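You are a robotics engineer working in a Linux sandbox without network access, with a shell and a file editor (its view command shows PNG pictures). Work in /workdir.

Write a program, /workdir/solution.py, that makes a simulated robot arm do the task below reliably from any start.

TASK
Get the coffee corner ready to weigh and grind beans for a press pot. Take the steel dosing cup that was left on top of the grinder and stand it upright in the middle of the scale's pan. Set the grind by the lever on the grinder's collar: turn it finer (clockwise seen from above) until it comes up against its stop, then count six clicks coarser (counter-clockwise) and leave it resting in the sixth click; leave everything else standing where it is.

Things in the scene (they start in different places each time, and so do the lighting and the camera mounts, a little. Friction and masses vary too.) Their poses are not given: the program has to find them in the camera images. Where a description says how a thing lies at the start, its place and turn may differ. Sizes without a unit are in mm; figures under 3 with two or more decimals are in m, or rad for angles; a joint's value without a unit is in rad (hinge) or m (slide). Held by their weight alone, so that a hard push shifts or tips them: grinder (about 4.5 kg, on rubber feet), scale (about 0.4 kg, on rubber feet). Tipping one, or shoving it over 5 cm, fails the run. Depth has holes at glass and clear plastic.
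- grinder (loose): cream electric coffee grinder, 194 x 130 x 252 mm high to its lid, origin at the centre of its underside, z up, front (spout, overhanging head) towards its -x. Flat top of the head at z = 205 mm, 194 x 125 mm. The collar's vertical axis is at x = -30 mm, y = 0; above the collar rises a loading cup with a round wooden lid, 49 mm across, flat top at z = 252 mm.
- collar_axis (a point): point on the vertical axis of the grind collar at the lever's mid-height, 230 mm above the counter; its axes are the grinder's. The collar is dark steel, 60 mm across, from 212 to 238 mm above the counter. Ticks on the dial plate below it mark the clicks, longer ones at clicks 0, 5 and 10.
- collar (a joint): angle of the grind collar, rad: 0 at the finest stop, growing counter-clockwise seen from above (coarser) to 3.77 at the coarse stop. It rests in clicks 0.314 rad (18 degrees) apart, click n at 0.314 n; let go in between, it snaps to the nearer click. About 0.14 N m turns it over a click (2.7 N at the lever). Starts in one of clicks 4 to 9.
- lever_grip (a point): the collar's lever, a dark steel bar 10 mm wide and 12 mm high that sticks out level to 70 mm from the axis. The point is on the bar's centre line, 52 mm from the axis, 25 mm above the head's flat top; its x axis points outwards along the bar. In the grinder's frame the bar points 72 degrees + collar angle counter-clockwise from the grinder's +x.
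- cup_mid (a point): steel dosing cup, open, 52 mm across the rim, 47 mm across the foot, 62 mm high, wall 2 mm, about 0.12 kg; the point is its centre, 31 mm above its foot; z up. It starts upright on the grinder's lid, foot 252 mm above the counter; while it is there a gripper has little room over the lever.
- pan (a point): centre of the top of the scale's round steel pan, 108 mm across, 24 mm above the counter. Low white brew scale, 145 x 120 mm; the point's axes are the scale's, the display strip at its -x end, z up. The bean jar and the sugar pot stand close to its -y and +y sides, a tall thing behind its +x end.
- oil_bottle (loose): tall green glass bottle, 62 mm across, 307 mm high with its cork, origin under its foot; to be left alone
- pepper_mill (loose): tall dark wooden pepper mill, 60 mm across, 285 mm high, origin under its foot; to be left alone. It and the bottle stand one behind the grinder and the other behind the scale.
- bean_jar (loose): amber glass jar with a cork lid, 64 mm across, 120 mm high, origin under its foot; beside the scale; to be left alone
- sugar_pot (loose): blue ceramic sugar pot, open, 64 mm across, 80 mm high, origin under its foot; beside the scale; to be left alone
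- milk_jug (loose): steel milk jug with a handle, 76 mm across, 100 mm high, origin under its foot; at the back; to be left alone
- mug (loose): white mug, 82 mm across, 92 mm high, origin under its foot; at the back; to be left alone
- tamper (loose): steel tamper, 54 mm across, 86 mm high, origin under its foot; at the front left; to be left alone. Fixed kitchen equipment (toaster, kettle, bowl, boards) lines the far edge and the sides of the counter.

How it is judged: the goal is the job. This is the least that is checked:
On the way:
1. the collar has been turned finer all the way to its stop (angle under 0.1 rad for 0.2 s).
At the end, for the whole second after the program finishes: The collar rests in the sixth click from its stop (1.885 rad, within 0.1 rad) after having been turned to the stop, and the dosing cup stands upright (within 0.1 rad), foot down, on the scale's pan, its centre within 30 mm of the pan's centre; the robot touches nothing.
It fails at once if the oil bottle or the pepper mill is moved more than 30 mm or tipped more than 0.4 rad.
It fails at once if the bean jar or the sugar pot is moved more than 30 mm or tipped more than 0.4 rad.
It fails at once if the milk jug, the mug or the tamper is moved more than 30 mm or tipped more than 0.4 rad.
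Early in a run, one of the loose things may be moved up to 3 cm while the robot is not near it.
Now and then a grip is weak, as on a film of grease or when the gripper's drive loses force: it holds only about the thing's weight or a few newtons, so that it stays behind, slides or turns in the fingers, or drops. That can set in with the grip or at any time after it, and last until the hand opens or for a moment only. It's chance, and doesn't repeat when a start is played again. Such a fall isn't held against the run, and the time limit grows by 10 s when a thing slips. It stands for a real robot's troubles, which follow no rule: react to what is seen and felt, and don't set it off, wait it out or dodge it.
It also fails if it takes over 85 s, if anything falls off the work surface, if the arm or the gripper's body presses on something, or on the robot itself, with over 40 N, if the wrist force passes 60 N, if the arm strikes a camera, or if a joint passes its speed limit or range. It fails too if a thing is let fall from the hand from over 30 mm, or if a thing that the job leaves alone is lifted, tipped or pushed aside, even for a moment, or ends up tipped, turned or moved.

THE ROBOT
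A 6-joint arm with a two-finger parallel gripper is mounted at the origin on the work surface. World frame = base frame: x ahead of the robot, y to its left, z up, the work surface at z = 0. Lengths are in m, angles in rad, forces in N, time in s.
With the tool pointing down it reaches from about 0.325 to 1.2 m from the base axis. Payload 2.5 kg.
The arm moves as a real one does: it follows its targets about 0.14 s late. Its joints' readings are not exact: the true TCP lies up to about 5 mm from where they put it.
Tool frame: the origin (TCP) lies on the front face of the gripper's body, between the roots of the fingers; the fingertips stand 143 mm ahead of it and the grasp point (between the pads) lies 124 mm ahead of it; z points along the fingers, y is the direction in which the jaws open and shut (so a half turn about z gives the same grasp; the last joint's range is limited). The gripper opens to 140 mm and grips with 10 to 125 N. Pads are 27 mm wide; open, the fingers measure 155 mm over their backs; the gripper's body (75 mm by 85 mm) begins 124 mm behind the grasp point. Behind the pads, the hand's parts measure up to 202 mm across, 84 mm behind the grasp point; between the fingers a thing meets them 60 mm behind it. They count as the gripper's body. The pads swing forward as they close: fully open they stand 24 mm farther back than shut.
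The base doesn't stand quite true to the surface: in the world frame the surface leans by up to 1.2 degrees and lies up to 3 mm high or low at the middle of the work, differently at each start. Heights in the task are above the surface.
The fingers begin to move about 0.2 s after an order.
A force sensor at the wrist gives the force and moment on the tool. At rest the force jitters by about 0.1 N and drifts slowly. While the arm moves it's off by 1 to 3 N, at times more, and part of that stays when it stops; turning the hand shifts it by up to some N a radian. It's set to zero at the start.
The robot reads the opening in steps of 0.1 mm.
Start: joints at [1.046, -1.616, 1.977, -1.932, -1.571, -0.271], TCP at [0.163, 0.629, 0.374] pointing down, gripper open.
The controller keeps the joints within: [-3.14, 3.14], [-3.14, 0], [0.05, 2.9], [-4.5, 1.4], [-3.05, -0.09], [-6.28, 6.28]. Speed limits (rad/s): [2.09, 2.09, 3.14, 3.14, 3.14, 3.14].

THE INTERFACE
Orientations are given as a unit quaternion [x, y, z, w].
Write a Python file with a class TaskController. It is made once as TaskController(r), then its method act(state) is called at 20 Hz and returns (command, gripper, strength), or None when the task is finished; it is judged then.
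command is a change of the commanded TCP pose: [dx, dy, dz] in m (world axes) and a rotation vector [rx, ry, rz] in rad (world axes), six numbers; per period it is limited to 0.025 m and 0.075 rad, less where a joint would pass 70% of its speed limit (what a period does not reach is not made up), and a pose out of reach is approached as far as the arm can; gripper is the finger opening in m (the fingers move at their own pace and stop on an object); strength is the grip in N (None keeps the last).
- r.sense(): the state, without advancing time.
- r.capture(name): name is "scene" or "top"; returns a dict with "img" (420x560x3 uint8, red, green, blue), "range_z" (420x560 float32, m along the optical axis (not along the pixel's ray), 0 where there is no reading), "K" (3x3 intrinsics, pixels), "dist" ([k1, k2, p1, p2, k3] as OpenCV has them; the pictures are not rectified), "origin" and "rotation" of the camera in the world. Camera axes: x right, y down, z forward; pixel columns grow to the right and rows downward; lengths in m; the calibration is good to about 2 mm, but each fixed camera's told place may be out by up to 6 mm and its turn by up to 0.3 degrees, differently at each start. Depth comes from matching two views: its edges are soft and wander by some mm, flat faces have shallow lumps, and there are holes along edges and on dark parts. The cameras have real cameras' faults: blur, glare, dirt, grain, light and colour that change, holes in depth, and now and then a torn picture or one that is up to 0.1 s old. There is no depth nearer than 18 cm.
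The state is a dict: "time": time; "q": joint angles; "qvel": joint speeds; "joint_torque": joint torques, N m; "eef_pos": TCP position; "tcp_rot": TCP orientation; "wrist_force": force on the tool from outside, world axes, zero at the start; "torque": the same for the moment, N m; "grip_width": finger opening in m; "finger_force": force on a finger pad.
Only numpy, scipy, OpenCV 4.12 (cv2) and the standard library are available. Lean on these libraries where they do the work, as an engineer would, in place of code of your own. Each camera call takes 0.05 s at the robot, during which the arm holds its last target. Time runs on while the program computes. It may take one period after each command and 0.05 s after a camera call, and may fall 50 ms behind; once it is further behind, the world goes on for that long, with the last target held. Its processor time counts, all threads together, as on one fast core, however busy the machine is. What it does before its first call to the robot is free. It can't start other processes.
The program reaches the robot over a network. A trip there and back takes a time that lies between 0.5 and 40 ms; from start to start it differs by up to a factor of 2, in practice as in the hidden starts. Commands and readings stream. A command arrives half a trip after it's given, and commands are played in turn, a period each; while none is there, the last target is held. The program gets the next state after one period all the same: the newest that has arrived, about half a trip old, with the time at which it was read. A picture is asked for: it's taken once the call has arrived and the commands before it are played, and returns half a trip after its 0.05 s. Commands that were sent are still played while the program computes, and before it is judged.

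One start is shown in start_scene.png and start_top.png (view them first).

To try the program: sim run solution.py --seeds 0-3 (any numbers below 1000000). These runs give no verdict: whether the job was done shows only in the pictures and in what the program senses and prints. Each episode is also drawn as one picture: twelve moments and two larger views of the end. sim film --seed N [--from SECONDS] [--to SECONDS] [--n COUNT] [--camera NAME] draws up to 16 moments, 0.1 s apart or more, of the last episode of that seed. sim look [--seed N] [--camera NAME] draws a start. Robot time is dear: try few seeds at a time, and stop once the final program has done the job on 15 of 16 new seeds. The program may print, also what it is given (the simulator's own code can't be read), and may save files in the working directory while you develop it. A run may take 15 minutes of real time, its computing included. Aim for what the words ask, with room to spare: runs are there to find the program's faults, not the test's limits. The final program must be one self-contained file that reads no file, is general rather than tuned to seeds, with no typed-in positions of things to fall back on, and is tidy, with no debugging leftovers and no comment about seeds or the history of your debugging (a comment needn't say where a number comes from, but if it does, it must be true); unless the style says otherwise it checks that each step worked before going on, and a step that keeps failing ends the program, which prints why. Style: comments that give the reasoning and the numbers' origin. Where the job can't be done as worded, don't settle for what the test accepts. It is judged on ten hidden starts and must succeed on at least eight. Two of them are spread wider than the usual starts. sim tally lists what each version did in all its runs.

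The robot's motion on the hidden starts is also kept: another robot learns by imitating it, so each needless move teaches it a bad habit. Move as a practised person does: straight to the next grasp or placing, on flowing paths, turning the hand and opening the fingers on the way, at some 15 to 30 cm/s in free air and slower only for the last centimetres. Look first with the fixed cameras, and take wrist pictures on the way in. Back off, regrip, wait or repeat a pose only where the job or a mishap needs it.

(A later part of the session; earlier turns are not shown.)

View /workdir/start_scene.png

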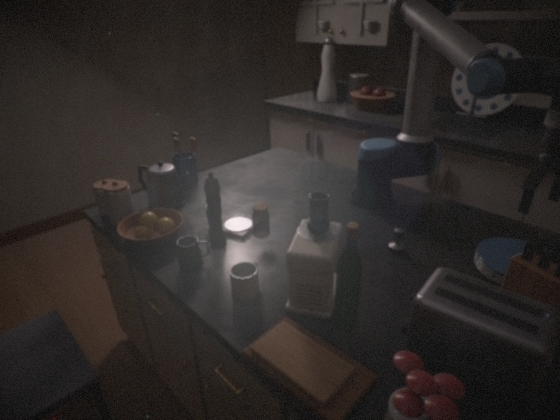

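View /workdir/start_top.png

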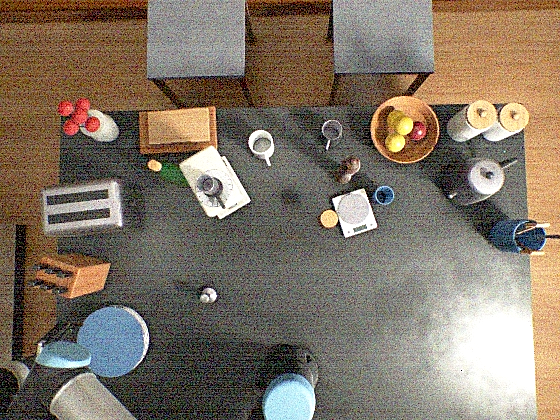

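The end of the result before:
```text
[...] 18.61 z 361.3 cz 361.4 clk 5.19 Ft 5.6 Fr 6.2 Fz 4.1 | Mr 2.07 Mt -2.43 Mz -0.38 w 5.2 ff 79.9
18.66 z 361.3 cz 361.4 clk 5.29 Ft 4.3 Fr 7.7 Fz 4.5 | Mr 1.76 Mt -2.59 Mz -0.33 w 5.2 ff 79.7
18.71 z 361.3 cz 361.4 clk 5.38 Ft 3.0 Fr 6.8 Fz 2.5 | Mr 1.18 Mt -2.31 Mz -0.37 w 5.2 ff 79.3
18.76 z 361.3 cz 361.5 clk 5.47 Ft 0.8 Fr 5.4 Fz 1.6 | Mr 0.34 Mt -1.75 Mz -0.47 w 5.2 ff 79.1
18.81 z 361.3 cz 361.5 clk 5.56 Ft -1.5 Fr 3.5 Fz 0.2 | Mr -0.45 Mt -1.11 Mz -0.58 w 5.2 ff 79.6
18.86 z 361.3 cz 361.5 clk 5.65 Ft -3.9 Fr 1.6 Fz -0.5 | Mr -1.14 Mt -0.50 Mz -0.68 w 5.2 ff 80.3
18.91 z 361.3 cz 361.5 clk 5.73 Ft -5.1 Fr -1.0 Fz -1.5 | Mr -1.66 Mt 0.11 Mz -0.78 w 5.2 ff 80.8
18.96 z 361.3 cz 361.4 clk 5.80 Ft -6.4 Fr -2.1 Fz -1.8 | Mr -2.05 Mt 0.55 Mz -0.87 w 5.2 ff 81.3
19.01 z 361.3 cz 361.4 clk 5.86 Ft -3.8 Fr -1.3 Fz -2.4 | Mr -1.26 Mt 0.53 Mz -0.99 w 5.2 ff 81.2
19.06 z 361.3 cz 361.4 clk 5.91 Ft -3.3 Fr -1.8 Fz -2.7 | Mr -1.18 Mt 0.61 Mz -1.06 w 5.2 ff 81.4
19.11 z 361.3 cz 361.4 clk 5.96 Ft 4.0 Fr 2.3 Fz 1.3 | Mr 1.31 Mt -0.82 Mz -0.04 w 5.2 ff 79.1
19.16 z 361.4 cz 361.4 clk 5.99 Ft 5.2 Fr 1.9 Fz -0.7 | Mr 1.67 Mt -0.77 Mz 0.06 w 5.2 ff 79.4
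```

```bash
cd /workdir; python3 - <<'E'
s=open('solution.py').read()
def between(a,b,new):
    global s
    i=s.index(a); j=s.index(b,i) if b else len(s); s=s[:i]+new+s[j:]
def rep(a,b):
    global s
    assert a in s,a
    s=s.replace(a,b)
rep("import itertools\n","import itertools\nfrom collections import namedtuple\n")
between("LEVER_WIDTH =","SCALE_SIZE","")
between("DT, LAG","UP = np.array",'''DT = 0.05

# Measured in overhead pictures.
PAN_X = 0.012           # the pan's centre, ahead of the scale's centre
CAP_HEIGHT = 0.276      # the wrist's end cap, on the tool axis behind the TCP

SPEED, ACCEL = 0.28, 0.55
TURN_RATE = 1.3         # under the interface's 1.5 rad/s, so that no command is clipped

CUP_OPEN = 0.086        # 17 mm of room on each side of the cup
CUP_RELEASE = 0.072     # the cup is centred by then, and the jar and the pot are close
CUP_GRIP = 15.0         # ample for 1.2 N of cup, which slides before the wrist sees 60 N
CUP_TIP_Z = 0.016       # fingertips above the foot: the rim has 46 mm of pad to slide along

# Measured at the wrist: a click takes 1.2 to 1.6 N m (more when turned fast), not the 0.14 N m
# described, and the grinder's feet slip at about 1.5 N m, or under a 10 N push on the lever.
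# So the lever is gripped hard and twisted, slowly, while the hand leans on it.
LEVER_RADIUS = 0.055    # the 27 mm pads lie wholly on the bar, 11 mm from the collar
LEVER_TIP_Z = 0.218     # fingertips 6 mm under the bar, 13 mm over the head
LEVER_OPEN = 0.034
LEVER_GRIP = 80.0       # across a 27 mm pad this holds a couple of 2.1 N m
LEAN = 16.0             # adds a third to the grinder's weight, and so to its feet's friction
CLICK_RATE = 1.3        # clicks per second
CREEP_RATE = 0.45

''')
rep('''class Failed(Exception):
    """A step that cannot be put right; ends the program."""
''','''Cup = namedtuple("Cup", "centre axis")  # the axis points from the foot to the rim


class Mishap(Exception):
    """A step went wrong; look again and retry."""


class Failed(Exception):
    """A step that cannot be put right; ends the program."""
''')
rep('''def yaw_of(rot):''','''def upright(xy, foot):
    return Cup(at_height(xy, foot + CUP_HEIGHT / 2), UP)


def yaw_of(rot):''')
between("    return shifts[best, :2] if gain","\n\n\ndef find_cap","    return shifts[best, :2] if gain > 20 and norm(shifts[best]) > 0.005 else np.zeros(2)")
between("    def visible(self","\n\n# ----",'''    def visible(self, points):
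        """The share of `points` that nothing stands in front of."""
        return np.mean(~(self.sample(self.height, points, 0) > points[..., 2] + 0.07))

    def without_robot(self, tcp):
        """Mask of the pixels that show neither the arm, which is above everything, nor the hand."""
        robot = (self.height > TALLEST + 0.025) | (
            (norm(self.points[..., :2] - tcp[:2]) < 0.11) & (self.height > tcp[2] - TIP - 0.01))
        return cv2.dilate(robot.astype(np.uint8), np.ones((7, 7))) == 0
''')
rep('''def find_shift(''','''def fallen_cup(view, obstacles, tcp):
    """A cup-sized thing that the map doesn't have, upright, lying or upside down; or None."""
    points = view.points[view.without_robot(tcp) & (view.height > -0.01)]
    points, cells = obstacles.cells(points)
    known = ndimage.grey_dilation(obstacles.height, 3)
    new = points[:, 2] > known[cells] + 0.018
    mask = np.zeros(known.shape, np.uint8)
    mask[cells[0][new], cells[1][new]] = 1
    labels, count = ndimage.label(cv2.morphologyEx(mask, cv2.MORPH_CLOSE, np.ones((3, 3))))
    found = []
    for label in range(1, count + 1):
        blob = points[new & (labels[cells] == label)]
        if len(blob) < 40:
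            continue
        centre, sides, _ = cv2.minAreaRect(blob[:, :2] * 1000)
        floor = np.median(obstacles.height[labels == label])
        print('blob', len(blob), np.round(centre), np.round(sides), floor, np.percentile(blob[:, 2], 90) - floor) #DBG
        if 35 < min(sides) and max(sides) < 85 and np.percentile(blob[:, 2], 90) - floor < 0.072:
            found.append((len(blob), np.divide(centre, 1000), floor))
    if not found:
        return None
    _, centre, floor = max(found, key=lambda blob: blob[0])
    near = points[norm(points[:, :2] - centre) < 0.024] - at_height(centre, floor)
    middle = near[norm(near[:, :2]) < 0.014, 2]
    if len(middle) < 10:
        return None
    # Its middle is hollow when it stands, 62 mm high when upside down and 50 mm when it lies.
    print('middle', np.percentile(middle, [25, 50, 75])) #DBG
    if np.percentile(middle, 25) < 0.03:
        exact = standing_cup(view, centre, floor)
        return upright(centre if exact is None else exact, floor)
    if np.median(middle) > 0.056:
        return Cup(upright(centre, floor).centre, -UP)
    # A lying cup is curved across its axis and straight along it, rising 5 mm towards the rim.
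    x, y, z = near[near[:, 2] > 0.03].T
    fit = np.linalg.lstsq(np.column_stack([x * x, 2 * x * y, y * y, x, y, x ** 0]), z, rcond=None)[0]
    axis = np.linalg.eigh([fit[:2], fit[1:3]])[1][:, 1]
    print('lying', axis, axis @ fit[3:5], np.linalg.eigh([fit[:2], fit[1:3]])[0]) #DBG
    return Cup(at_height(centre, floor + 0.025), at_height(axis * np.copysign(1, axis @ fit[3:5]), 0))


def find_shift(''')
between("    def __init__(self):\n        self.height = np.zeros","    def distance",'''    def __init__(self, height=None):
        self.height = np.zeros(self.SHAPE, np.float32) if height is None else height
        self.field = None

    def cells(self, points):
        """Those of `points` that lie over the map, and their indices in it."""
        cells = np.round((points[:, :2] - self.CORNER) / self.CELL).astype(int)
        inside = ((cells >= 0) & (cells < self.SHAPE)).all(1)
        return points[inside], tuple(cells[inside].T)

    def around(self, xy, radius):
        return norm(np.moveaxis(np.indices(self.SHAPE), 0, -1) * self.CELL + self.CORNER - xy) < radius

    def with_views(self, views, tcp, axis):
        """This map plus what the views show, less the robot and the cup over the collar's `axis`."""
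        height = np.zeros(self.SHAPE, np.float32)
        # The scene camera is the less exact one; it only backs up the tall things.
        for view, lowest in zip(views, (0.012, 0.27)):
            keep = (view.without_robot(tcp) & (view.height > lowest)).astype(np.uint8)
            points, cells = self.cells(view.points[cv2.morphologyEx(keep, cv2.MORPH_OPEN, np.ones((3, 3))) > 0])
            np.maximum.at(height, cells, points[:, 2])
        height[self.around(axis, 0.065) & (height > 0.24)] = HEAD_Z
        height[self.around(axis, 0.03)] = LID_Z
        # Of the glass bottle only the cork has depth: widen whatever is that tall to a bottle.
        tall = cv2.dilate(height * (height > 0.27), cv2.getStructuringElement(cv2.MORPH_ELLIPSE, (7, 7)))
        return Obstacles(np.maximum.reduce([self.height, height, tall]))

    def with_cup(self, cup):
        top = self.around(cup.centre[:2], 0.032) * np.float32(cup.centre[2] + CUP_HEIGHT / 2)
        return Obstacles(np.maximum(self.height, top))

''')
between("def clearance(","def plan(",'''def clearance(obstacles, positions, rots, spheres):
    """The least gap between the hand or wrist and the map, for each pose."""
    frames = rots.as_matrix()
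    centres = positions[:, None] + spheres[:, :3] @ frames.transpose(0, 2, 1)
    hand = (obstacles.distance(centres) - spheres[:, 3]).min(1)
    # The wrist's links, with a UR10e's offsets, which fit this arm's start pose and pictures.
    wrist = positions - 0.22 * frames[:, :, 2]
    reach = np.maximum(norm(wrist[:, :2]), 0.18)
    left = at_height(unit(np.arctan2(wrist[:, 1], wrist[:, 0]) - np.arcsin(0.174 / reach) + np.pi / 2), 0)
    link = np.cross(left, frames[:, :, 2])
    knee = wrist + 0.12 * link / norm(link)[:, None]
    links = obstacles.distance(np.array([knee, knee - 0.08 * left, knee - 0.16 * left])).min(0) - 0.05
    # The arm can't bring its wrist nearer than 0.325 m to the base's axis.
    return np.minimum.reduce([hand, links, reach - 0.325])


''')
between("        # With the tool down the arm reaches","        if cost < best","        cost = path.length * (1 + np.mean((np.maximum(0.035 - gap, 0) / 0.012) ** 2))\n")
between("    def follow(",'        s = np.linspace','''    def follow(self, path, end_speed=0.0, slow=(0.0, SPEED), interrupt=None):
        """Run along a path, the last slow[0] of it at slow[1]. Returns True if interrupted."""
''')
rep("            if interrupt and interrupt():\n                return True\n","            if interrupt and interrupt(done):\n                return True\n")
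between("    def line(","    def fingers",'''    def line(self, *points):
        return Path(np.array([self.position, *points]), self.rot, self.rot)

    def route(self, goal, leave, arrive, spheres=None, obstacles=None):
        return plan(obstacles or self.obstacles, (self.position, self.rot), goal,
                    hand_spheres(self.width) if spheres is None else spheres, leave, arrive)

    def halt(self):
        """Stop on contact. The target runs 0.14 s ahead of the arm, so take that lead back."""
        yield self.step(self.measured()[0])
        self.speed = 0.0

''')
between("    def bump_guard","    # ---- looking",'''    def bump_guard(self, threshold):
        """A test for a sudden upward push; the baseline follows the sensor's slow errors."""
        history = []

        def bumped(_done):
            history.append(self.force()[2])
            return history[-1] - np.median(history[-16:]) > threshold
        return bumped

''')
between("        self.pan_first = self.pan","    def calibrate",'''        self.pan_first = self.pan
        self.lean, self.offset = top.camera.lean, top.camera.level * UP
        self.position, self.rot = self.measured()
        self.speed, self.width, self.grip = 0.0, FULL_OPEN, CUP_GRIP
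        self.obstacles = Obstacles().with_views(self.first, self.position, self.grinder.axis)
        self.mapped = self.calibrated = self.on_lid = False
        return upright(cup, LID_Z)

''')
between("    def calibrate",None,'''    def calibrate(self, top):
        """Camera and arm can disagree by over 10 mm; seeing the arm itself removes most of that."""
        position, rot = self.measured()
        expected = position - rot.apply(CAP_HEIGHT * UP)
        cap = find_cap(top, expected)
        if cap is not None and norm(cap - expected) < 0.022:
            print('calib', ((cap - expected) * 1e3).round(1), self.offset, self.state['q'][0]) #DBG
            self.offset = self.offset - self.lean.apply(cap - expected)
            self.position = self.position + cap - expected
            self.calibrated = True

    def track_grinder(self, views):
        """Fit the grinder afresh if the overhead camera sees it, else follow its shift."""
        old = self.grinder
        if views[0].visible(at_height(grid((0, 0), np.divide(HEAD_SIZE, 2), 0.02) @ rot2(old.yaw).T + old.centre,
                                      HEAD_Z + 0.03)) > 0.8:
            new = Grinder(views[0], old)
            print('regr', new.score, new.centre - old.centre, np.degrees(new.yaw - old.yaw).round(1)) #DBG
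            if new.score > 0.45:
                self.grinder = new
                return
        old.centre = self.grinder_first + find_shift(self.first, views, self.grinder_first, 0.12, 0.12, 0.24)

    def track_scale(self, views):
        self.pan = self.pan_first + find_shift(self.first, views, self.pan_first, 0.085, 0.014, 0.032)

    def withdraw(self, *places):
        """Lift the open hand and draw it back, until the overhead camera sees past it to `places`."""
        eye = self.cameras["top"].origin
        z = max(self.position[2] + 0.06, TALLEST + TIP + 0.02)
        # Where the sight lines pass the wrist; the rest of the arm lies on the base's side of it.
        sight = np.array([eye + (p - eye) * (eye[2] - z - CAP_HEIGHT) / (eye[2] - p[2]) for p in places])[:, :2]
        spots = grid(self.position[:2], 0.4, 0.02).reshape(-1, 2)
        outward = spots / np.maximum(norm(spots), 1e-6)[:, None]
        ahead = np.min([((s - spots) * outward).sum(1) for s in sight], 0)
        spots = spots[(norm(spots) > 0.36) & (spots[:, 0] > 0.2) & (ahead > 0.1)]
        goal = at_height(spots[norm(spots - self.position[:2]).argmin()], z)
        leave = self.rot.apply(-0.035 * UP)
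        yield from self.follow(self.route((goal, hand_down(yaw_of(self.rot))), leave,
                                          0.02 * (goal - self.position - leave) + 1e-4 * UP))
        yield from self.hold(0.15)

    # ---- the cup

    def best_pose(self, positions, rots, width):
        """Of several hand poses, the one with the most room; little turning breaks a tie."""
        # The pads are equally near the support in all of them, so only the parts behind decide.
        spheres = hand_spheres(width)[2:]
        gap = np.min([clearance(self.obstacles, positions - rots.apply(back * UP), rots, spheres)
                      for back in (0, 0.03, 0.06)], 0)
        best = np.argmax(np.minimum(gap, 0.03) - 0.004 * (rots * self.rot.inv()).magnitude()
                         - 0.01 * norm(positions - self.position))
        print('best gap', gap[best]) #DBG
        if gap[best] < -0.01:
            raise Failed("there is no room for the hand around the cup")
        return positions[best], rots[best]

    def pose_above(self, xy, foot, width):
        """The hand pose that holds, from above, a cup standing at `xy` on the height `foot`."""
        yaws = yaw_of(self.rot) + np.radians(np.arange(-90, 90, 7.5))
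        position = at_height(xy, foot + CUP_TIP_Z + tip_length(2 * CUP_RADIUS))
        return self.best_pose(np.tile(position, (len(yaws), 1)),
                              Rotation.concatenate([hand_down(yaw) for yaw in yaws]), width)

    def holding(self):
        return abs(self.state["grip_width"] - 2 * CUP_RADIUS) < 0.012

    def approach(self, cup, grasp, seen):
        """Bring the open fingers around the cup. Just short of it, look whether it has moved."""
        self.width = CUP_OPEN
        position, rot = grasp
        forward = rot.apply(UP)
        hover = position - 0.063 * forward          # fingertips 20 mm short of the cup
        yield from self.follow(self.route((hover, rot), 0.004 * UP, 0.008 * forward,
                                          obstacles=self.obstacles.with_cup(cup)))
        yield from self.hold(0.15)
        views = self.look()
        if not self.calibrated and forward[2] < -0.99:
            self.calibrate(views[0])
        shift = find_shift(seen, views, cup.centre[:2], 0.08 if cup.centre[2] > LID_Z else 0.045,
                           max(cup.centre[2] - 0.09, 0.014), cup.centre[2] + 0.035)
        if cup.centre[2] > LID_Z:
            self.grinder.centre = self.grinder.centre + shift
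        shift = at_height(shift, 0)
        path = self.line(hover + shift + 0.012 * forward, position + shift)
        if (yield from self.follow(path, slow=(0.06, 0.12), interrupt=self.bump_guard(6))):
            yield from self.halt()
            raise Mishap("a finger came down on something beside the cup")

    def close_on_cup(self):
        yield from self.fingers(0.0)
        print('grip', self.state['time'], self.state['grip_width'], self.state['finger_force']) #DBG
        if not self.holding():
            raise Mishap("the fingers missed the cup")

    def carry(self, goal, cup_ahead):
        """Carry the cup, held `cup_ahead` in front of the TCP, to `goal`; set it down by feel."""
        short = goal[0] + 0.003 * UP
        # The first 50 mm are straight up: a cup that slides from the pads then stays where it stood.
        path = self.route((short, goal[1]), 0.05 * UP, -0.04 * UP, hand_spheres(2 * CUP_RADIUS, cup_ahead))
        yield from self.close_on_cup()
        bumped = self.bump_guard(5)
        # A cup that has slid down the pads lands early, so the guard watches the whole descent.
        if (yield from self.follow(path, 0.008, (0.014, 0.045), lambda done: not self.holding() or (
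                bumped(done) and done > path.length - 0.06))):
            print('carry interrupted', self.state['time'], self.state['grip_width']) #DBG
            if not self.holding():
                yield from self.coast()
                raise Mishap("the cup slipped out of the fingers")
        else:
            t = yield from self.follow(self.line(short - 0.011 * UP), 0, (1, 0.008), self.bump_guard(2))
            print('touch', t, self.state['time'], self.measured()[0] - goal[0]) #DBG
        yield from self.halt()
        if not self.holding():
            raise Mishap("the cup slipped as it was set down")
        self.width = CUP_RELEASE
        yield self.step()

    def coast(self):
        """Brake along the present direction of travel."""
        ahead = self.position - self.measured()[0]
        yield from self.follow(self.line(self.position + ahead / max(norm(ahead), 1e-6) * self.speed ** 2 / 4 + 1e-4 * UP))

    def to_pan(self, cup, seen):
        """Take an upright cup to the pan. Pictures are taken while the fingers close and open."""
        self.grip = CUP_GRIP
        foot = cup.centre[2] - CUP_HEIGHT / 2
        position, rot = self.pose_above(cup.centre[:2], foot, CUP_OPEN)
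        if foot > HEAD_Z + 0.03:
            # On the lid any yaw is free, so take the one that the pan will need.
            rot = self.pose_above(self.pan, PAN_Z, CUP_RELEASE)[1]
        yield from self.approach(cup, (position, rot), seen)
        self.width = 0.0
        yield self.step()
        views = self.look()
        self.track_scale(views)
        if not self.mapped:
            self.obstacles = self.obstacles.with_views(views, self.position, self.grinder.axis)
            self.mapped = True
        yield from self.carry(self.pose_above(self.pan, PAN_Z, CUP_RELEASE),
                              tip_length(2 * CUP_RADIUS) + CUP_TIP_Z - CUP_HEIGHT / 2)
        self.track_grinder(self.look())
        yield from self.fingers(CUP_RELEASE)

    def quarter_turn(self, cup, seen):
        """Stand a lying cup up, or lay an upside-down one on its side, on a free spot of counter.

        The hand takes it leaning one way and, turning about the jaws' axis, puts it down leaning
        the other way. Returns the direction of the cup's axis afterwards.
        """
        self.grip = 3 * CUP_GRIP                    # the pads must also keep it from swivelling
        ahead = tip_length(2 * CUP_RADIUS) - 0.014  # the leaning pads' corners clear the counter
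        lying = abs(cup.axis[2]) < 0.5
        headings = np.radians(np.arange(0, 360, 20))
        toward = [np.arctan2(-cup.axis[1], -cup.axis[0])] if lying else headings

        def leaning(headings, tilts):
            """Hands whose fingers point down and towards a heading, either way round."""
            options = np.array(list(itertools.product(headings, tilts, (0, np.pi))))
            heading, tilt, flip = options.T
            return Rotation.from_euler("ZYZ", np.column_stack([heading, np.pi - tilt, flip]))

        rots = leaning(toward, np.radians([35, 45, 55]))
        grasp = self.best_pose(cup.centre + 0.003 * UP - rots.apply(ahead * UP), rots, CUP_OPEN)
        yield from self.approach(cup, grasp, seen)

        # The turn about the jaws' axis that swings the fingers through the vertical.
        forward = grasp[1].apply(UP)
        jaws = np.cross(forward, -UP)
        turned = Rotation.from_rotvec(jaws / norm(jaws) * np.pi / 2) * grasp[1]
        spots = at_height(grid(MIDDLE[:2], (0.16, 0.4), 0.04).reshape(-1, 2), 0)
        spots = spots[self.obstacles.distance(spots + 0.02 * UP) > 0.07]
        spins = Rotation.from_euler("z", np.radians(np.arange(-90, 91, 30)))
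        rots = Rotation.concatenate([spins * turned] * len(spots))
        centres = np.repeat(spots, len(spins), 0) + UP * (CUP_HEIGHT / 2 if lying else CUP_RADIUS)
        goal = self.best_pose(centres - rots.apply(ahead * UP), rots, CUP_OPEN)
        yield from self.carry(goal, ahead)
        yield from self.fingers(CUP_OPEN)
        return (goal[1] * grasp[1].inv()).apply(cup.axis)

    def find_cup(self):
        """After a mishap: get out of the picture and find the cup, once it has come to rest."""
        self.width = CUP_OPEN
        if self.state["grip_width"] > 0.02:
            yield from self.fingers(CUP_OPEN)
        yield from self.withdraw(at_height(self.position[:2], max(self.position[2] - 0.2, 0)))
        for aside in (False, True):
            if aside:
                goal = at_height(0.48 * unit(np.radians(70)), self.position[2])
                yield from self.follow(self.route((goal, self.rot), 0.002 * UP, -0.002 * UP))
            last = None
            for _ in range(12):
                views = self.look(4, ("top",)) + self.look(1, ("scene",))
                on_lid = standing_cup(views[0], self.grinder.axis, LID_Z)
                cup = fallen_cup(views[0], self.obstacles, self.position) if on_lid is None else upright(on_lid, LID_Z)
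                print('found', self.state['time'], cup) #DBG
                if cup is None:
                    break
                if on_lid is not None or (last is not None and norm(cup.centre - last.centre) < 0.003):
                    return cup, views
                last = cup
                yield from self.hold(0.2)
        raise Failed("the cup is nowhere to be seen at rest")

    def on_pan(self, cup):
        return cup.axis[2] > 0.9 and norm(cup.centre - upright(self.pan, PAN_Z).centre) < 0.018

    def place_cup(self, cup, seen):
        for _ in range(6):
            axis = None
            try:
                if cup.axis[2] > 0.9:
                    return (yield from self.to_pan(cup, seen))
                axis = yield from self.quarter_turn(cup, seen)
            except Mishap as mishap:
                print(f"{self.state['time']:.1f} s: {mishap}")
            cup, seen = yield from self.find_cup()
            if self.on_pan(cup):
                return
            # The taper is hard to see, so trust the way the cup was laid down.
            if axis is not None and abs(cup.axis[2]) < 0.5 and axis @ cup.axis < -0.5:
                cup = Cup(cup.centre, -cup.axis)
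        raise Failed("the cup could not be put on the pan in six tries")

    # ---- the lever

    def lever_pose(self):
        """The hand on the lever at `setting` (in clicks), twisted ahead of it by `twist`."""
        angle = self.grinder.direction(self.setting)
        position = at_height(self.grinder.axis + LEVER_RADIUS * unit(angle), LEVER_TIP_Z + TIP)
        return position + self.give, hand_down(angle + self.flip + self.twist)

    def felt(self):
        """The setting the lagging hand has reached, the force on it, and the torque on the collar."""
        setting = self.setting + wrap(yaw_of(self.measured()[1]) - yaw_of(self.rot)) / CLICK
        force = self.force() - self.zero[:3]
        across = unit(self.grinder.direction(setting) + np.pi / 2)
        return setting, force, -(self.state["torque"][2] - self.zero[3] + LEVER_RADIUS * force[:2] @ across)

    def comply(self, lean, softness=0.0004):
        """One period on the lever's arc, giving way to sideways force at `softness` m/s per N."""
        error = self.felt()[1] - lean * UP
        self.give = self.give + np.clip(error * (softness, softness, 0.0001), -0.012, 0.012) * DT
        return self.step(*self.lever_pose())

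    def reach_lever(self):
        self.setting, self.give, self.twist = round(self.clicks), np.zeros(3), 0.0
        self.flip = np.pi * round((yaw_of(self.rot) - self.grinder.direction(self.setting)) / np.pi)
        path = self.route(self.lever_pose(), 0.055 * UP, -0.03 * UP, hand_spheres(0.05))
        bumped = self.bump_guard(6)

        def watch(done):
            if done > 0.06:                         # clear of the cup
                self.width = LEVER_OPEN
            return bumped(done) and done > path.length - 0.06
        if (yield from self.follow(path, slow=(0.02, 0.05), interrupt=watch)):
            yield from self.halt()
            raise Mishap("a finger came down on the lever")

    def grip_lever(self):
        """Close slowly, so that the hand can centre itself on the bar, then squeeze."""
        self.grip, self.width = LEVER_GRIP, 0.022
        readings = []
        for _ in range(5):
            yield self.step()
            self.width -= 0.001
            readings.append(np.r_[self.force(), self.state["torque"][2]])
        self.zero = np.mean(readings[2:], 0)
        for _ in range(13):
            self.width -= 0.001
            yield self.comply(0, 0.0012)
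        self.width = 0.0
        for _ in range(5):
            yield self.comply(LEAN)
        print('gripped', self.state['time'], self.state['grip_width'], self.state['finger_force'], 'give t %.1f' % (1e3 * self.give[:2] @ unit(self.grinder.direction(self.setting) + np.pi / 2)), unit(self.grinder.direction(self.setting) + np.pi / 2)) #DBG
        if self.state["grip_width"] < 0.002:
            raise Mishap("the fingers missed the lever")

    def turn_lever(self, way, rate, feeler):
        """One period of turning (way: +1 coarser, -1 finer), watching the grip and the load."""
        setting, force, torque = self.felt()
        feeler.update(way * setting, way * torque)
        if self.state["grip_width"] > 0.011 or self.state["finger_force"] < LEVER_GRIP / 3:
            raise Mishap("the grip on the lever gave way")
        if norm(force[:2]) > 28 or abs(force[2]) > 45 or abs(torque) > 2.6:
            raise Mishap("the lever is jammed")
        self.rate = min(self.rate + 0.35, rate)
        self.setting += way * self.rate * DT
        # The soft pads pass the couple on only when twisted by about 2 degrees.
        self.twist += np.clip(way * 0.035 - self.twist, -0.01, 0.01)
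        return self.comply(LEAN)

    def turn_to_stop(self):
        """Turn finer, creeping once the clicks that the camera saw are used up. Returns the stop."""
        feeler, self.rate = ClickFeeler(), 0.0
        expected = round(self.setting)
        while not feeler.at_stop():
            left = expected - len(feeler.clicks) if feeler.clicks else self.setting
            if self.setting < -1.3:
                raise Mishap("the collar's stop was not felt")
            yield self.turn_lever(-1, CREEP_RATE if left < 0.5 or self.setting < 0.3 else CLICK_RATE, feeler)
        self.setting = self.felt()[0]
        print('stop', self.state['time'], self.setting, expected, np.round(feeler.clicks, 2), np.round(feeler.peaks, 2), feeler.why, self.give) #DBG
        self.stop_reached = True
        yield self.comply(LEAN)
        return self.setting

    def count_clicks(self, way, count):
        """Turn over `count` clicks and come to rest in the last notch."""
        feeler, self.rate = ClickFeeler(), 0.0
        start = way * self.setting
        while True:
            # Each click fixes the goal anew; it is felt about 0.35 of a click before its notch.
            goal = feeler.clicks[-1] + 0.35 + count - len(feeler.clicks) if feeler.clicks else start + count
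            if len(feeler.clicks) < count:
                goal += 0.15
            left = goal - way * self.setting
            if left < 0.01:
                break
            yield self.turn_lever(way, min(CLICK_RATE, left / DT, np.sqrt(0.1 + 6 * left)), feeler)
        print('done', self.state['time'], self.setting, np.round(feeler.clicks, 2), np.round(feeler.peaks, 2), self.give, self.felt()) #DBG
        if len(feeler.clicks) != count:
            raise Mishap(f"{len(feeler.clicks)} clicks were felt instead of {count}")

    def set_grind(self):
        try:
            yield from self.reach_lever()
            yield from self.grip_lever()
            if not self.stop_reached:
                yield from self.turn_to_stop()
                yield from self.count_clicks(1, GOAL_CLICK)
            else:
                missing = GOAL_CLICK - self.setting
                yield from self.count_clicks(np.sign(missing), abs(missing))
        except Mishap as mishap:
            print(f"{self.state['time']:.1f} s: {mishap}")
        yield from self.fingers(LEVER_OPEN)

    # ---- the job

    def job(self):
        self.stop_reached = False
        cup = self.survey()
        yield from self.place_cup(cup, self.first)
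        for _ in range(5):
            if not self.stop_reached or round(self.clicks) != GOAL_CLICK or self.lever_due:
                yield from self.set_grind()
            self.lever_due = False
            yield from self.withdraw(at_height(self.grinder.axis - 0.05 * unit(self.grinder.yaw), HEAD_Z),
                                     at_height(self.pan, PAN_Z))
            views = self.look(2)
            self.track_grinder(views)
            self.track_scale(views)
            self.clicks = self.grinder.read_lever(views[0])
            if self.clicks is None:
                raise Failed("the lever is not to be seen")
            cup = fallen_cup(views[0], self.obstacles, self.position)
            print('end', self.clicks, cup, self.pan) #DBG
            if cup is None or not self.on_pan(cup):
                cup, seen = yield from self.find_cup()
                if not self.on_pan(cup):
                    yield from self.place_cup(cup, seen)
                    continue
            if self.stop_reached and round(self.clicks) == GOAL_CLICK:
                print(f"Done: the lever reads {self.clicks:.1f} clicks and the cup stands "
                      f"{1000 * norm(cup.centre[:2] - self.pan):.0f} mm from the pan's centre.")
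                return
        raise Failed("the grind or the cup is still wrong after five rounds")
''')
rep("        self.stop_reached = False\n        cup","        self.stop_reached = self.lever_due = False\n        cup")
rep(" or self.lever_due:",":"); rep("            self.lever_due = False\n",""); rep("self.stop_reached = self.lever_due = False","self.stop_reached = False")
rep("self.pan_first = self.pan\n","self.pan_first, self.grinder_first = self.pan, self.grinder.centre\n")
rep("self.mapped = self.calibrated = self.on_lid = False","self.mapped = self.calibrated = False")
rep("def hand_spheres(width, cup=None):\n    \"\"\"The hand as spheres (x, y, z, radius) in the tool frame, with the cup's centre if it is held.\"\"\"","def hand_spheres(width, cup_ahead=None):\n    \"\"\"The hand as spheres (x, y, z, radius) in the tool frame, with the cup if it is held.\"\"\"")
rep("    if cup is not None:\n        spheres.append((*cup, 0.034))","    if cup_ahead is not None:\n        spheres.append((0, 0, cup_ahead + 0.006, 0.034))")
rep("allowed), 0.01)","allowed), 0.008)")
rep("# --------------------------------------------------------------- controller\n",'''# --------------------------------------------------------------- controller

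class ClickFeeler:
    """Reads clicks and the stop from the torque on the collar, both taken along the way of turning.

    Measured: before a click the torque climbs by about 3 N m per click's width, for half of that
    width, and then collapses; at the stop it climbs by about 10 N m per width and stays.
    """

    LOADED = 0.35

    def __init__(self):
        self.clicks, self.climb = [], []
        self.peaks = [] #DBG

    def update(self, place, torque):
        peak = max((t for _, t in self.climb), default=0)
        if peak > 0.6 and torque < 0.45 * peak:
            self.clicks.append(place)
            self.peaks.append(peak) #DBG
            self.climb = []
        elif torque > self.LOADED or peak > 0.6:
            self.climb.append((place, torque))
        else:
            self.climb = [(place, torque)]

    def at_stop(self):
        if len(self.climb) < 3 or self.climb[-1][1] < 0.9:
            return False
        travel, rise = np.subtract(self.climb[-1], self.climb[0])
        self.why = round(travel, 3), round(rise, 2) #DBG
        if len(self.clicks) and not hasattr(self, 'n%d' % len(self.clicks)): setattr(self, 'n%d' % len(self.clicks), 1); print('   slope %.1f' % (rise / travel), end='') #DBG
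        return rise > 6 * travel or travel > 0.9

''')
open('solution.py','w').write(s)
E
dev/mk.sh; sim run dev/run.py --seeds 2-5 | tee dev/out.txt
```

```text
seed 2: ran (27.95 s, 0.75 s of it while the program computed)
  peaks (forces smoothed over 0.04 s; joint_speed as a share of its limit): {'wrist_N': 30.65, 'joint_speed': 0.45}
  printed:
    survey [ 0.572 -0.283] -0.22689280275926285 3.8999999999999986 [ 0.005  -0.0043] [0.5658 0.2621] 0.17453292519943295
    best gap 0.04000000283122063
    best gap 0.02908047276735306
    plan 1.023 0.038 (0.04, 0.05, 0, 0, array([0.04, 0.04, 0.04, 0.04, 0.04, 0.04, 0.04, 0.04, 0.04, 0.04]))
    cap 0.07814382161469863 [0.0031 0.0091] [-0.0487  0.069   0.0035]
    calib [3.1 9.1 3.9] [0.     0.     0.0078] -0.779714770195835
    shift [-0.004  0.     0.   ] 205 3
    shift [-0.004  0.002  0.   ] 321 6
    best gap 0.02908047276735306
    plan 0.726 0.03 (0.04, 0.14, 0, 0, array([0.04 , 0.04 , 0.04 , 0.04 , 0.04 , 0.04 , 0.04 , 0.04 , 0.04 , 0.038]))
    grip 6.625 0.05 15.851245071822575
    touch True 10.625 [0.     0.     0.0002]
    regr 0.7163722435727479 [0. 0.] 0.0
    plan 0.641 0.026 (0.04, 0.05, -0.13, 0, array([0.033, 0.036, 0.04 , 0.04 , 0.04 , 0.04 , 0.04 , 0.04 , 0.04 , 0.04 ]))
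    gripped 15.7 0.0051 79.3362892773439 give t -1.0 [-0.7547 -0.6561]
       slope 2.7   slope 2.5   slope 2.6   slope 16.8stop 19.35 0.04658130264023867 4 [-3.49 -2.52 -1.54 -0.57] [1.43 1.24 1.28 1.39] (np.float64(0.044), np.float64(0.75)) [-0.0024  0.0001 -0.0018]
    done 24.0 5.84334826141202 [0.55 1.46 2.5  3.48 4.52 5.49] [1.41 1.39 1.41 1.32 1.25 1.18] [-0.0001  0.0018 -0.0019] (np.float64(5.736429540378858), array([-0.2557,  0.0801, 18.0874]), np.float64(-0.14100095541335786))
    plan 0.27 0.023 (0.04, 0.05, 0, 0, array([0.023, 0.038, 0.04 , 0.04 , 0.04 , 0.04 , 0.04 , 0.04 , 0.04 , 0.04 ]))
    regr 0.697571147290514 [0. 0.] 0.0
    shift [0. 0. 0.] 272 0
    blob 337 [ 86. 129.] [93. 48.] 0.0 0.31560406
    blob 47 [ 542. -335.] [40. 26.] 0.0 0.20501056
    blob 82 [578. 263.] [44. 54.] 0.027966738 0.035314538
    middle [-0.0017  0.0002  0.0048]
    end 5.999999999999998 Cup(centre=array([0.5771, 0.2628, 0.059 ]), axis=array([0., 0., 1.])) [0.5658 0.2621]
    Done: the lever reads 6.0 clicks and the cup stands 11 mm from the pan's centre.
    LOG 0248
seed 3: ran (23.66 s, 0.48 s of it while the program computed)
  peaks (forces smoothed over 0.04 s; joint_speed as a share of its limit): {'wrist_N': 27.9, 'joint_speed': 0.51}
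  printed:
    survey [0.484 0.193] 0.32288591161895097 3.8499999999999988 [0.0019 0.0006] [ 0.5257 -0.2333] 0.22689280275926282
    best gap 0.04000000283122063
    best gap 0.029617443561553956
    plan 0.57 0.038 (0.04, 0.05, 0, 0, array([0.04, 0.04, 0.04, 0.04, 0.04, 0.04, 0.04, 0.04, 0.04, 0.04]))
    cap 0.08264173835271989 [-0.0026 -0.0022] [-0.0813 -0.002   0.0004]
    calib [-2.6 -2.2  0.6] [0.     0.     0.0016] 0.01939455670370212
    shift [0. 0. 0.] 236 0
    shift [0.004 0.004 0.   ] 285 19
    best gap 0.029617443561553956
    plan 0.634 0.029 (0.04, 0.05, -0.13, 0.14, array([0.04 , 0.04 , 0.04 , 0.04 , 0.04 , 0.04 , 0.04 , 0.04 , 0.036, 0.031]))
    grip 4.925 0.051800000000000006 15.047856339974185
    touch True 8.675 [-0.      0.     -0.0007]
    regr 0.7183917183003398 [0. 0.] 0.0
    plan 0.69 0.015 (0.04, 0.14, 0.13, 0.14, array([0.031, 0.039, 0.04 , 0.04 , 0.04 , 0.04 , 0.04 , 0.04 , 0.04 , 0.019]))
    gripped 13.7 0.0051 80.60480417057988 give t -1.1 [-0.3007 -0.9537]
       slope 2.4   slope 2.5   slope 2.5   slope 18.3stop 17.3 0.06915134475669962 4 [-3.49 -2.58 -1.54 -0.57] [1.26 1.24 1.23 1.4 ] (np.float64(0.044), np.float64(0.81)) [-0.0023 -0.0016 -0.0013]
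    done 21.95 5.865706555918012 [0.64 1.49 2.53 3.5  4.54 5.52] [1.6  1.4  1.38 1.27 1.22 1.2 ] [-0.0008  0.0016 -0.0019] (np.float64(5.758761815304685), array([-1.1535,  0.014 , 18.5235]), np.float64(-0.12049335161451291))
    Traceback (most recent call last):
      File "/workdir/dev/run.py", line 1039, in act
        try: c=super().act(st)
               ~~~~~~~~~~~^^^^
      File "/workdir/dev/run.py", line 543, in act
        return next(self.steps, None)
      File "/workdir/dev/run.py", line 1007, in job
        yield from self.withdraw(at_height(self.grinder.axis - 0.05 * unit(self.grinder.yaw), HEAD_Z),
      File "/workdir/dev/run.py", line 696, in withdraw
        goal = at_height(spots[norm(spots - self.position[:2]).argmin()], z)
                               ~~~~~~~~~~~~~~~~~~~~~~~~~~~~~~~~~~~~~~^^
    ValueError: attempt to get argmin of an empty sequence
    
    LOG 3277
seed 4: ran (30.6 s, 0.78 s of it while the program computed)
  peaks (forces smoothed over 0.04 s; joint_speed as a share of its limit): {'wrist_N': 34.0, 'joint_speed': 0.46}
  printed:
    survey [ 0.597 -0.272] -0.07853981633974483 8.049999999999999 [0.0007 0.0017] [0.6258 0.1641] 0.17453292519943295
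    best gap 0.04000000283122063
    best gap 0.033364638239145275
    plan 1.016 0.037 (0.04, 0.05, 0, 0, array([0.04, 0.04, 0.04, 0.04, 0.04, 0.04, 0.04, 0.04, 0.04, 0.04]))
    cap 0.07780090485123528 [-0.0062  0.0067] [-0.0668  0.0807 -0.0066]
    calib [-6.2  6.7 -5.7] [-0.    -0.    -0.003] -0.7085022395892164
    shift [0. 0. 0.] 180 0
    shift [0.    0.004 0.   ] 328 1
    best gap 0.03200200900435447
    plan 0.63 0.03 (0.04, 0.14, 0, 0, array([0.04 , 0.04 , 0.04 , 0.04 , 0.04 , 0.04 , 0.04 , 0.04 , 0.033, 0.034]))
    grip 6.7167 0.05 15.837969883577898
    touch True 10.3167 [-0.0001 -0.      0.0009]
    regr 0.6704915196790387 [-0.001  0.   ] 0.0
    plan 0.638 0.026 (0.04, 0.05, 0, 0.14, array([0.038, 0.037, 0.04 , 0.04 , 0.04 , 0.04 , 0.04 , 0.04 , 0.04 , 0.03 ]))
    gripped 15.25 0.005200000000000001 80.35150871613344 give t -3.5 [ 0.5225 -0.8526]
       slope 2.4   slope 2.3   slope 2.1   slope 2.3   slope 2.4   slope 2.4   slope 2.4   slope 17.0stop 21.95 0.04291210888956036 8 [-7.38 -6.46 -5.49 -4.51 -3.47 -2.5  -1.52 -0.48] [1.57 1.44 1.31 1.32 1.27 1.29 1.26 1.35] (np.float64(0.045), np.float64(0.76)) [ 0.0009  0.0064 -0.0019]
    done 26.65 5.893629444201988 [0.6  1.51 2.55 3.53 4.5  5.54] [1.39 1.26 1.35 1.26 1.21 1.2 ] [-0.0037  0.0044 -0.0021] (np.float64(5.787093042346024), array([-0.494 , -4.6517, 15.6463]), np.float64(-0.10763074672490175))
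    plan 0.244 0.025 (0.04, 0.05, 0, 0, array([0.025, 0.04 , 0.04 , 0.04 , 0.04 , 0.04 , 0.04 , 0.04 , 0.04 , 0.04 ]))
    regr 0.7285436677890145 [0. 0.] 0.0
    shift [0. 0. 0.] 269 0
    blob 361 [ 86. 126.] [80. 42.] 0.0 0.31397545
    blob 83 [627. 165.] [51. 53.] 0.02701366 0.033847425
    middle [0.0015 0.0029 0.0047]
    end 5.949999999999998 Cup(centre=array([0.6253, 0.1638, 0.058 ]), axis=array([0., 0., 1.])) [0.6258 0.1641]
    Done: the lever reads 5.9 clicks and the cup stands 1 mm from the pan's centre.
    LOG 6376
seed 5: ran (27.78 s, 0.53 s of it while the program computed)
  peaks (forces smoothed over 0.04 s; joint_speed as a share of its limit): {'wrist_N': 33.81, 'joint_speed': 0.35}
  printed:
    survey [ 0.468 -0.219] 0.017453292519943295 7.099999999999998 [0.003  0.0022] [0.6019 0.2779] 0.15707963267948966
    best gap 0.04000000283122063
    best gap 0.032451588541269304
    plan 0.938 0.038 (0.04, 0.05, 0.13, 0, array([0.04, 0.04, 0.04, 0.04, 0.04, 0.04, 0.04, 0.04, 0.04, 0.04]))
    cap 0.0795006987394787 [-0.0025  0.0073] [-0.055  0.074 -0.004]
    calib [-2.5  7.3 -3.4] [-0.     -0.     -0.0022] -0.8346248966986818
    shift [0. 0. 0.] 230 0
    shift [-0.002  0.     0.   ] 324 2
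    best gap 0.032451588541269304
    plan 0.716 0.033 (0.04, 0.14, 0.13, 0, array([0.04, 0.04, 0.04, 0.04, 0.04, 0.04, 0.04, 0.04, 0.04, 0.04]))
    grip 6.3417 0.051800000000000006 15.043995894505997
    touch True 10.1917 [-0.0001 -0.      0.0009]
    regr 0.6958944488410694 [0.    0.001] 0.0
    plan 0.729 0.023 (0.04, 0.14, 0, 0, array([0.037, 0.035, 0.04 , 0.04 , 0.04 , 0.04 , 0.04 , 0.04 , 0.04 , 0.04 ]))
    gripped 15.5167 0.0051 80.30683322769619 give t -3.4 [ 0.3256 -0.9455]
       slope 2.3   slope 2.3   slope 2.5   slope 2.4   slope 2.5   slope 2.7   slope 19.6stop 21.3667 0.0628741669300607 7 [-6.44 -5.53 -4.49 -3.51 -2.54 -1.56 -0.52] [1.29 1.29 1.27 1.25 1.23 1.32 1.32] (np.float64(0.045), np.float64(0.88)) [-0.0006  0.0035 -0.0017]
    done 26.0167 5.848771733753445 [0.55 1.53 2.51 3.55 4.52 5.5 ] [1.37 1.45 1.42 1.34 1.33 1.28] [-0.0023  0.0029 -0.0019] (np.float64(5.742788735152838), array([-0.4994, -2.7849, 16.2472]), np.float64(-0.12586142572577524))
    Traceback (most recent call last):
      File "/workdir/dev/run.py", line 1039, in act
        try: c=super().act(st)
               ~~~~~~~~~~~^^^^
      File "/workdir/dev/run.py", line 543, in act
        return next(self.steps, None)
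      File "/workdir/dev/run.py", line 1007, in job
        yield from self.withdraw(at_height(self.grinder.axis - 0.05 * unit(self.grinder.yaw), HEAD_Z),
      File "/workdir/dev/run.py", line 696, in withdraw
        goal = at_height(spots[norm(spots - self.position[:2]).argmin()], z)
                               ~~~~~~~~~~~~~~~~~~~~~~~~~~~~~~~~~~~~~~^^
    ValueError: attempt to get argmin of an empty sequence
    
    LOG 0361
seed 2 drawn, picture: /workdir/pics/film_24_2.png
seed 3 drawn, picture: /workdir/pics/film_24_3.png
seed 4 drawn, picture: /workdir/pics/film_24_4.png
seed 5 drawn, picture: /workdir/pics/film_24_5.png
4 run
```

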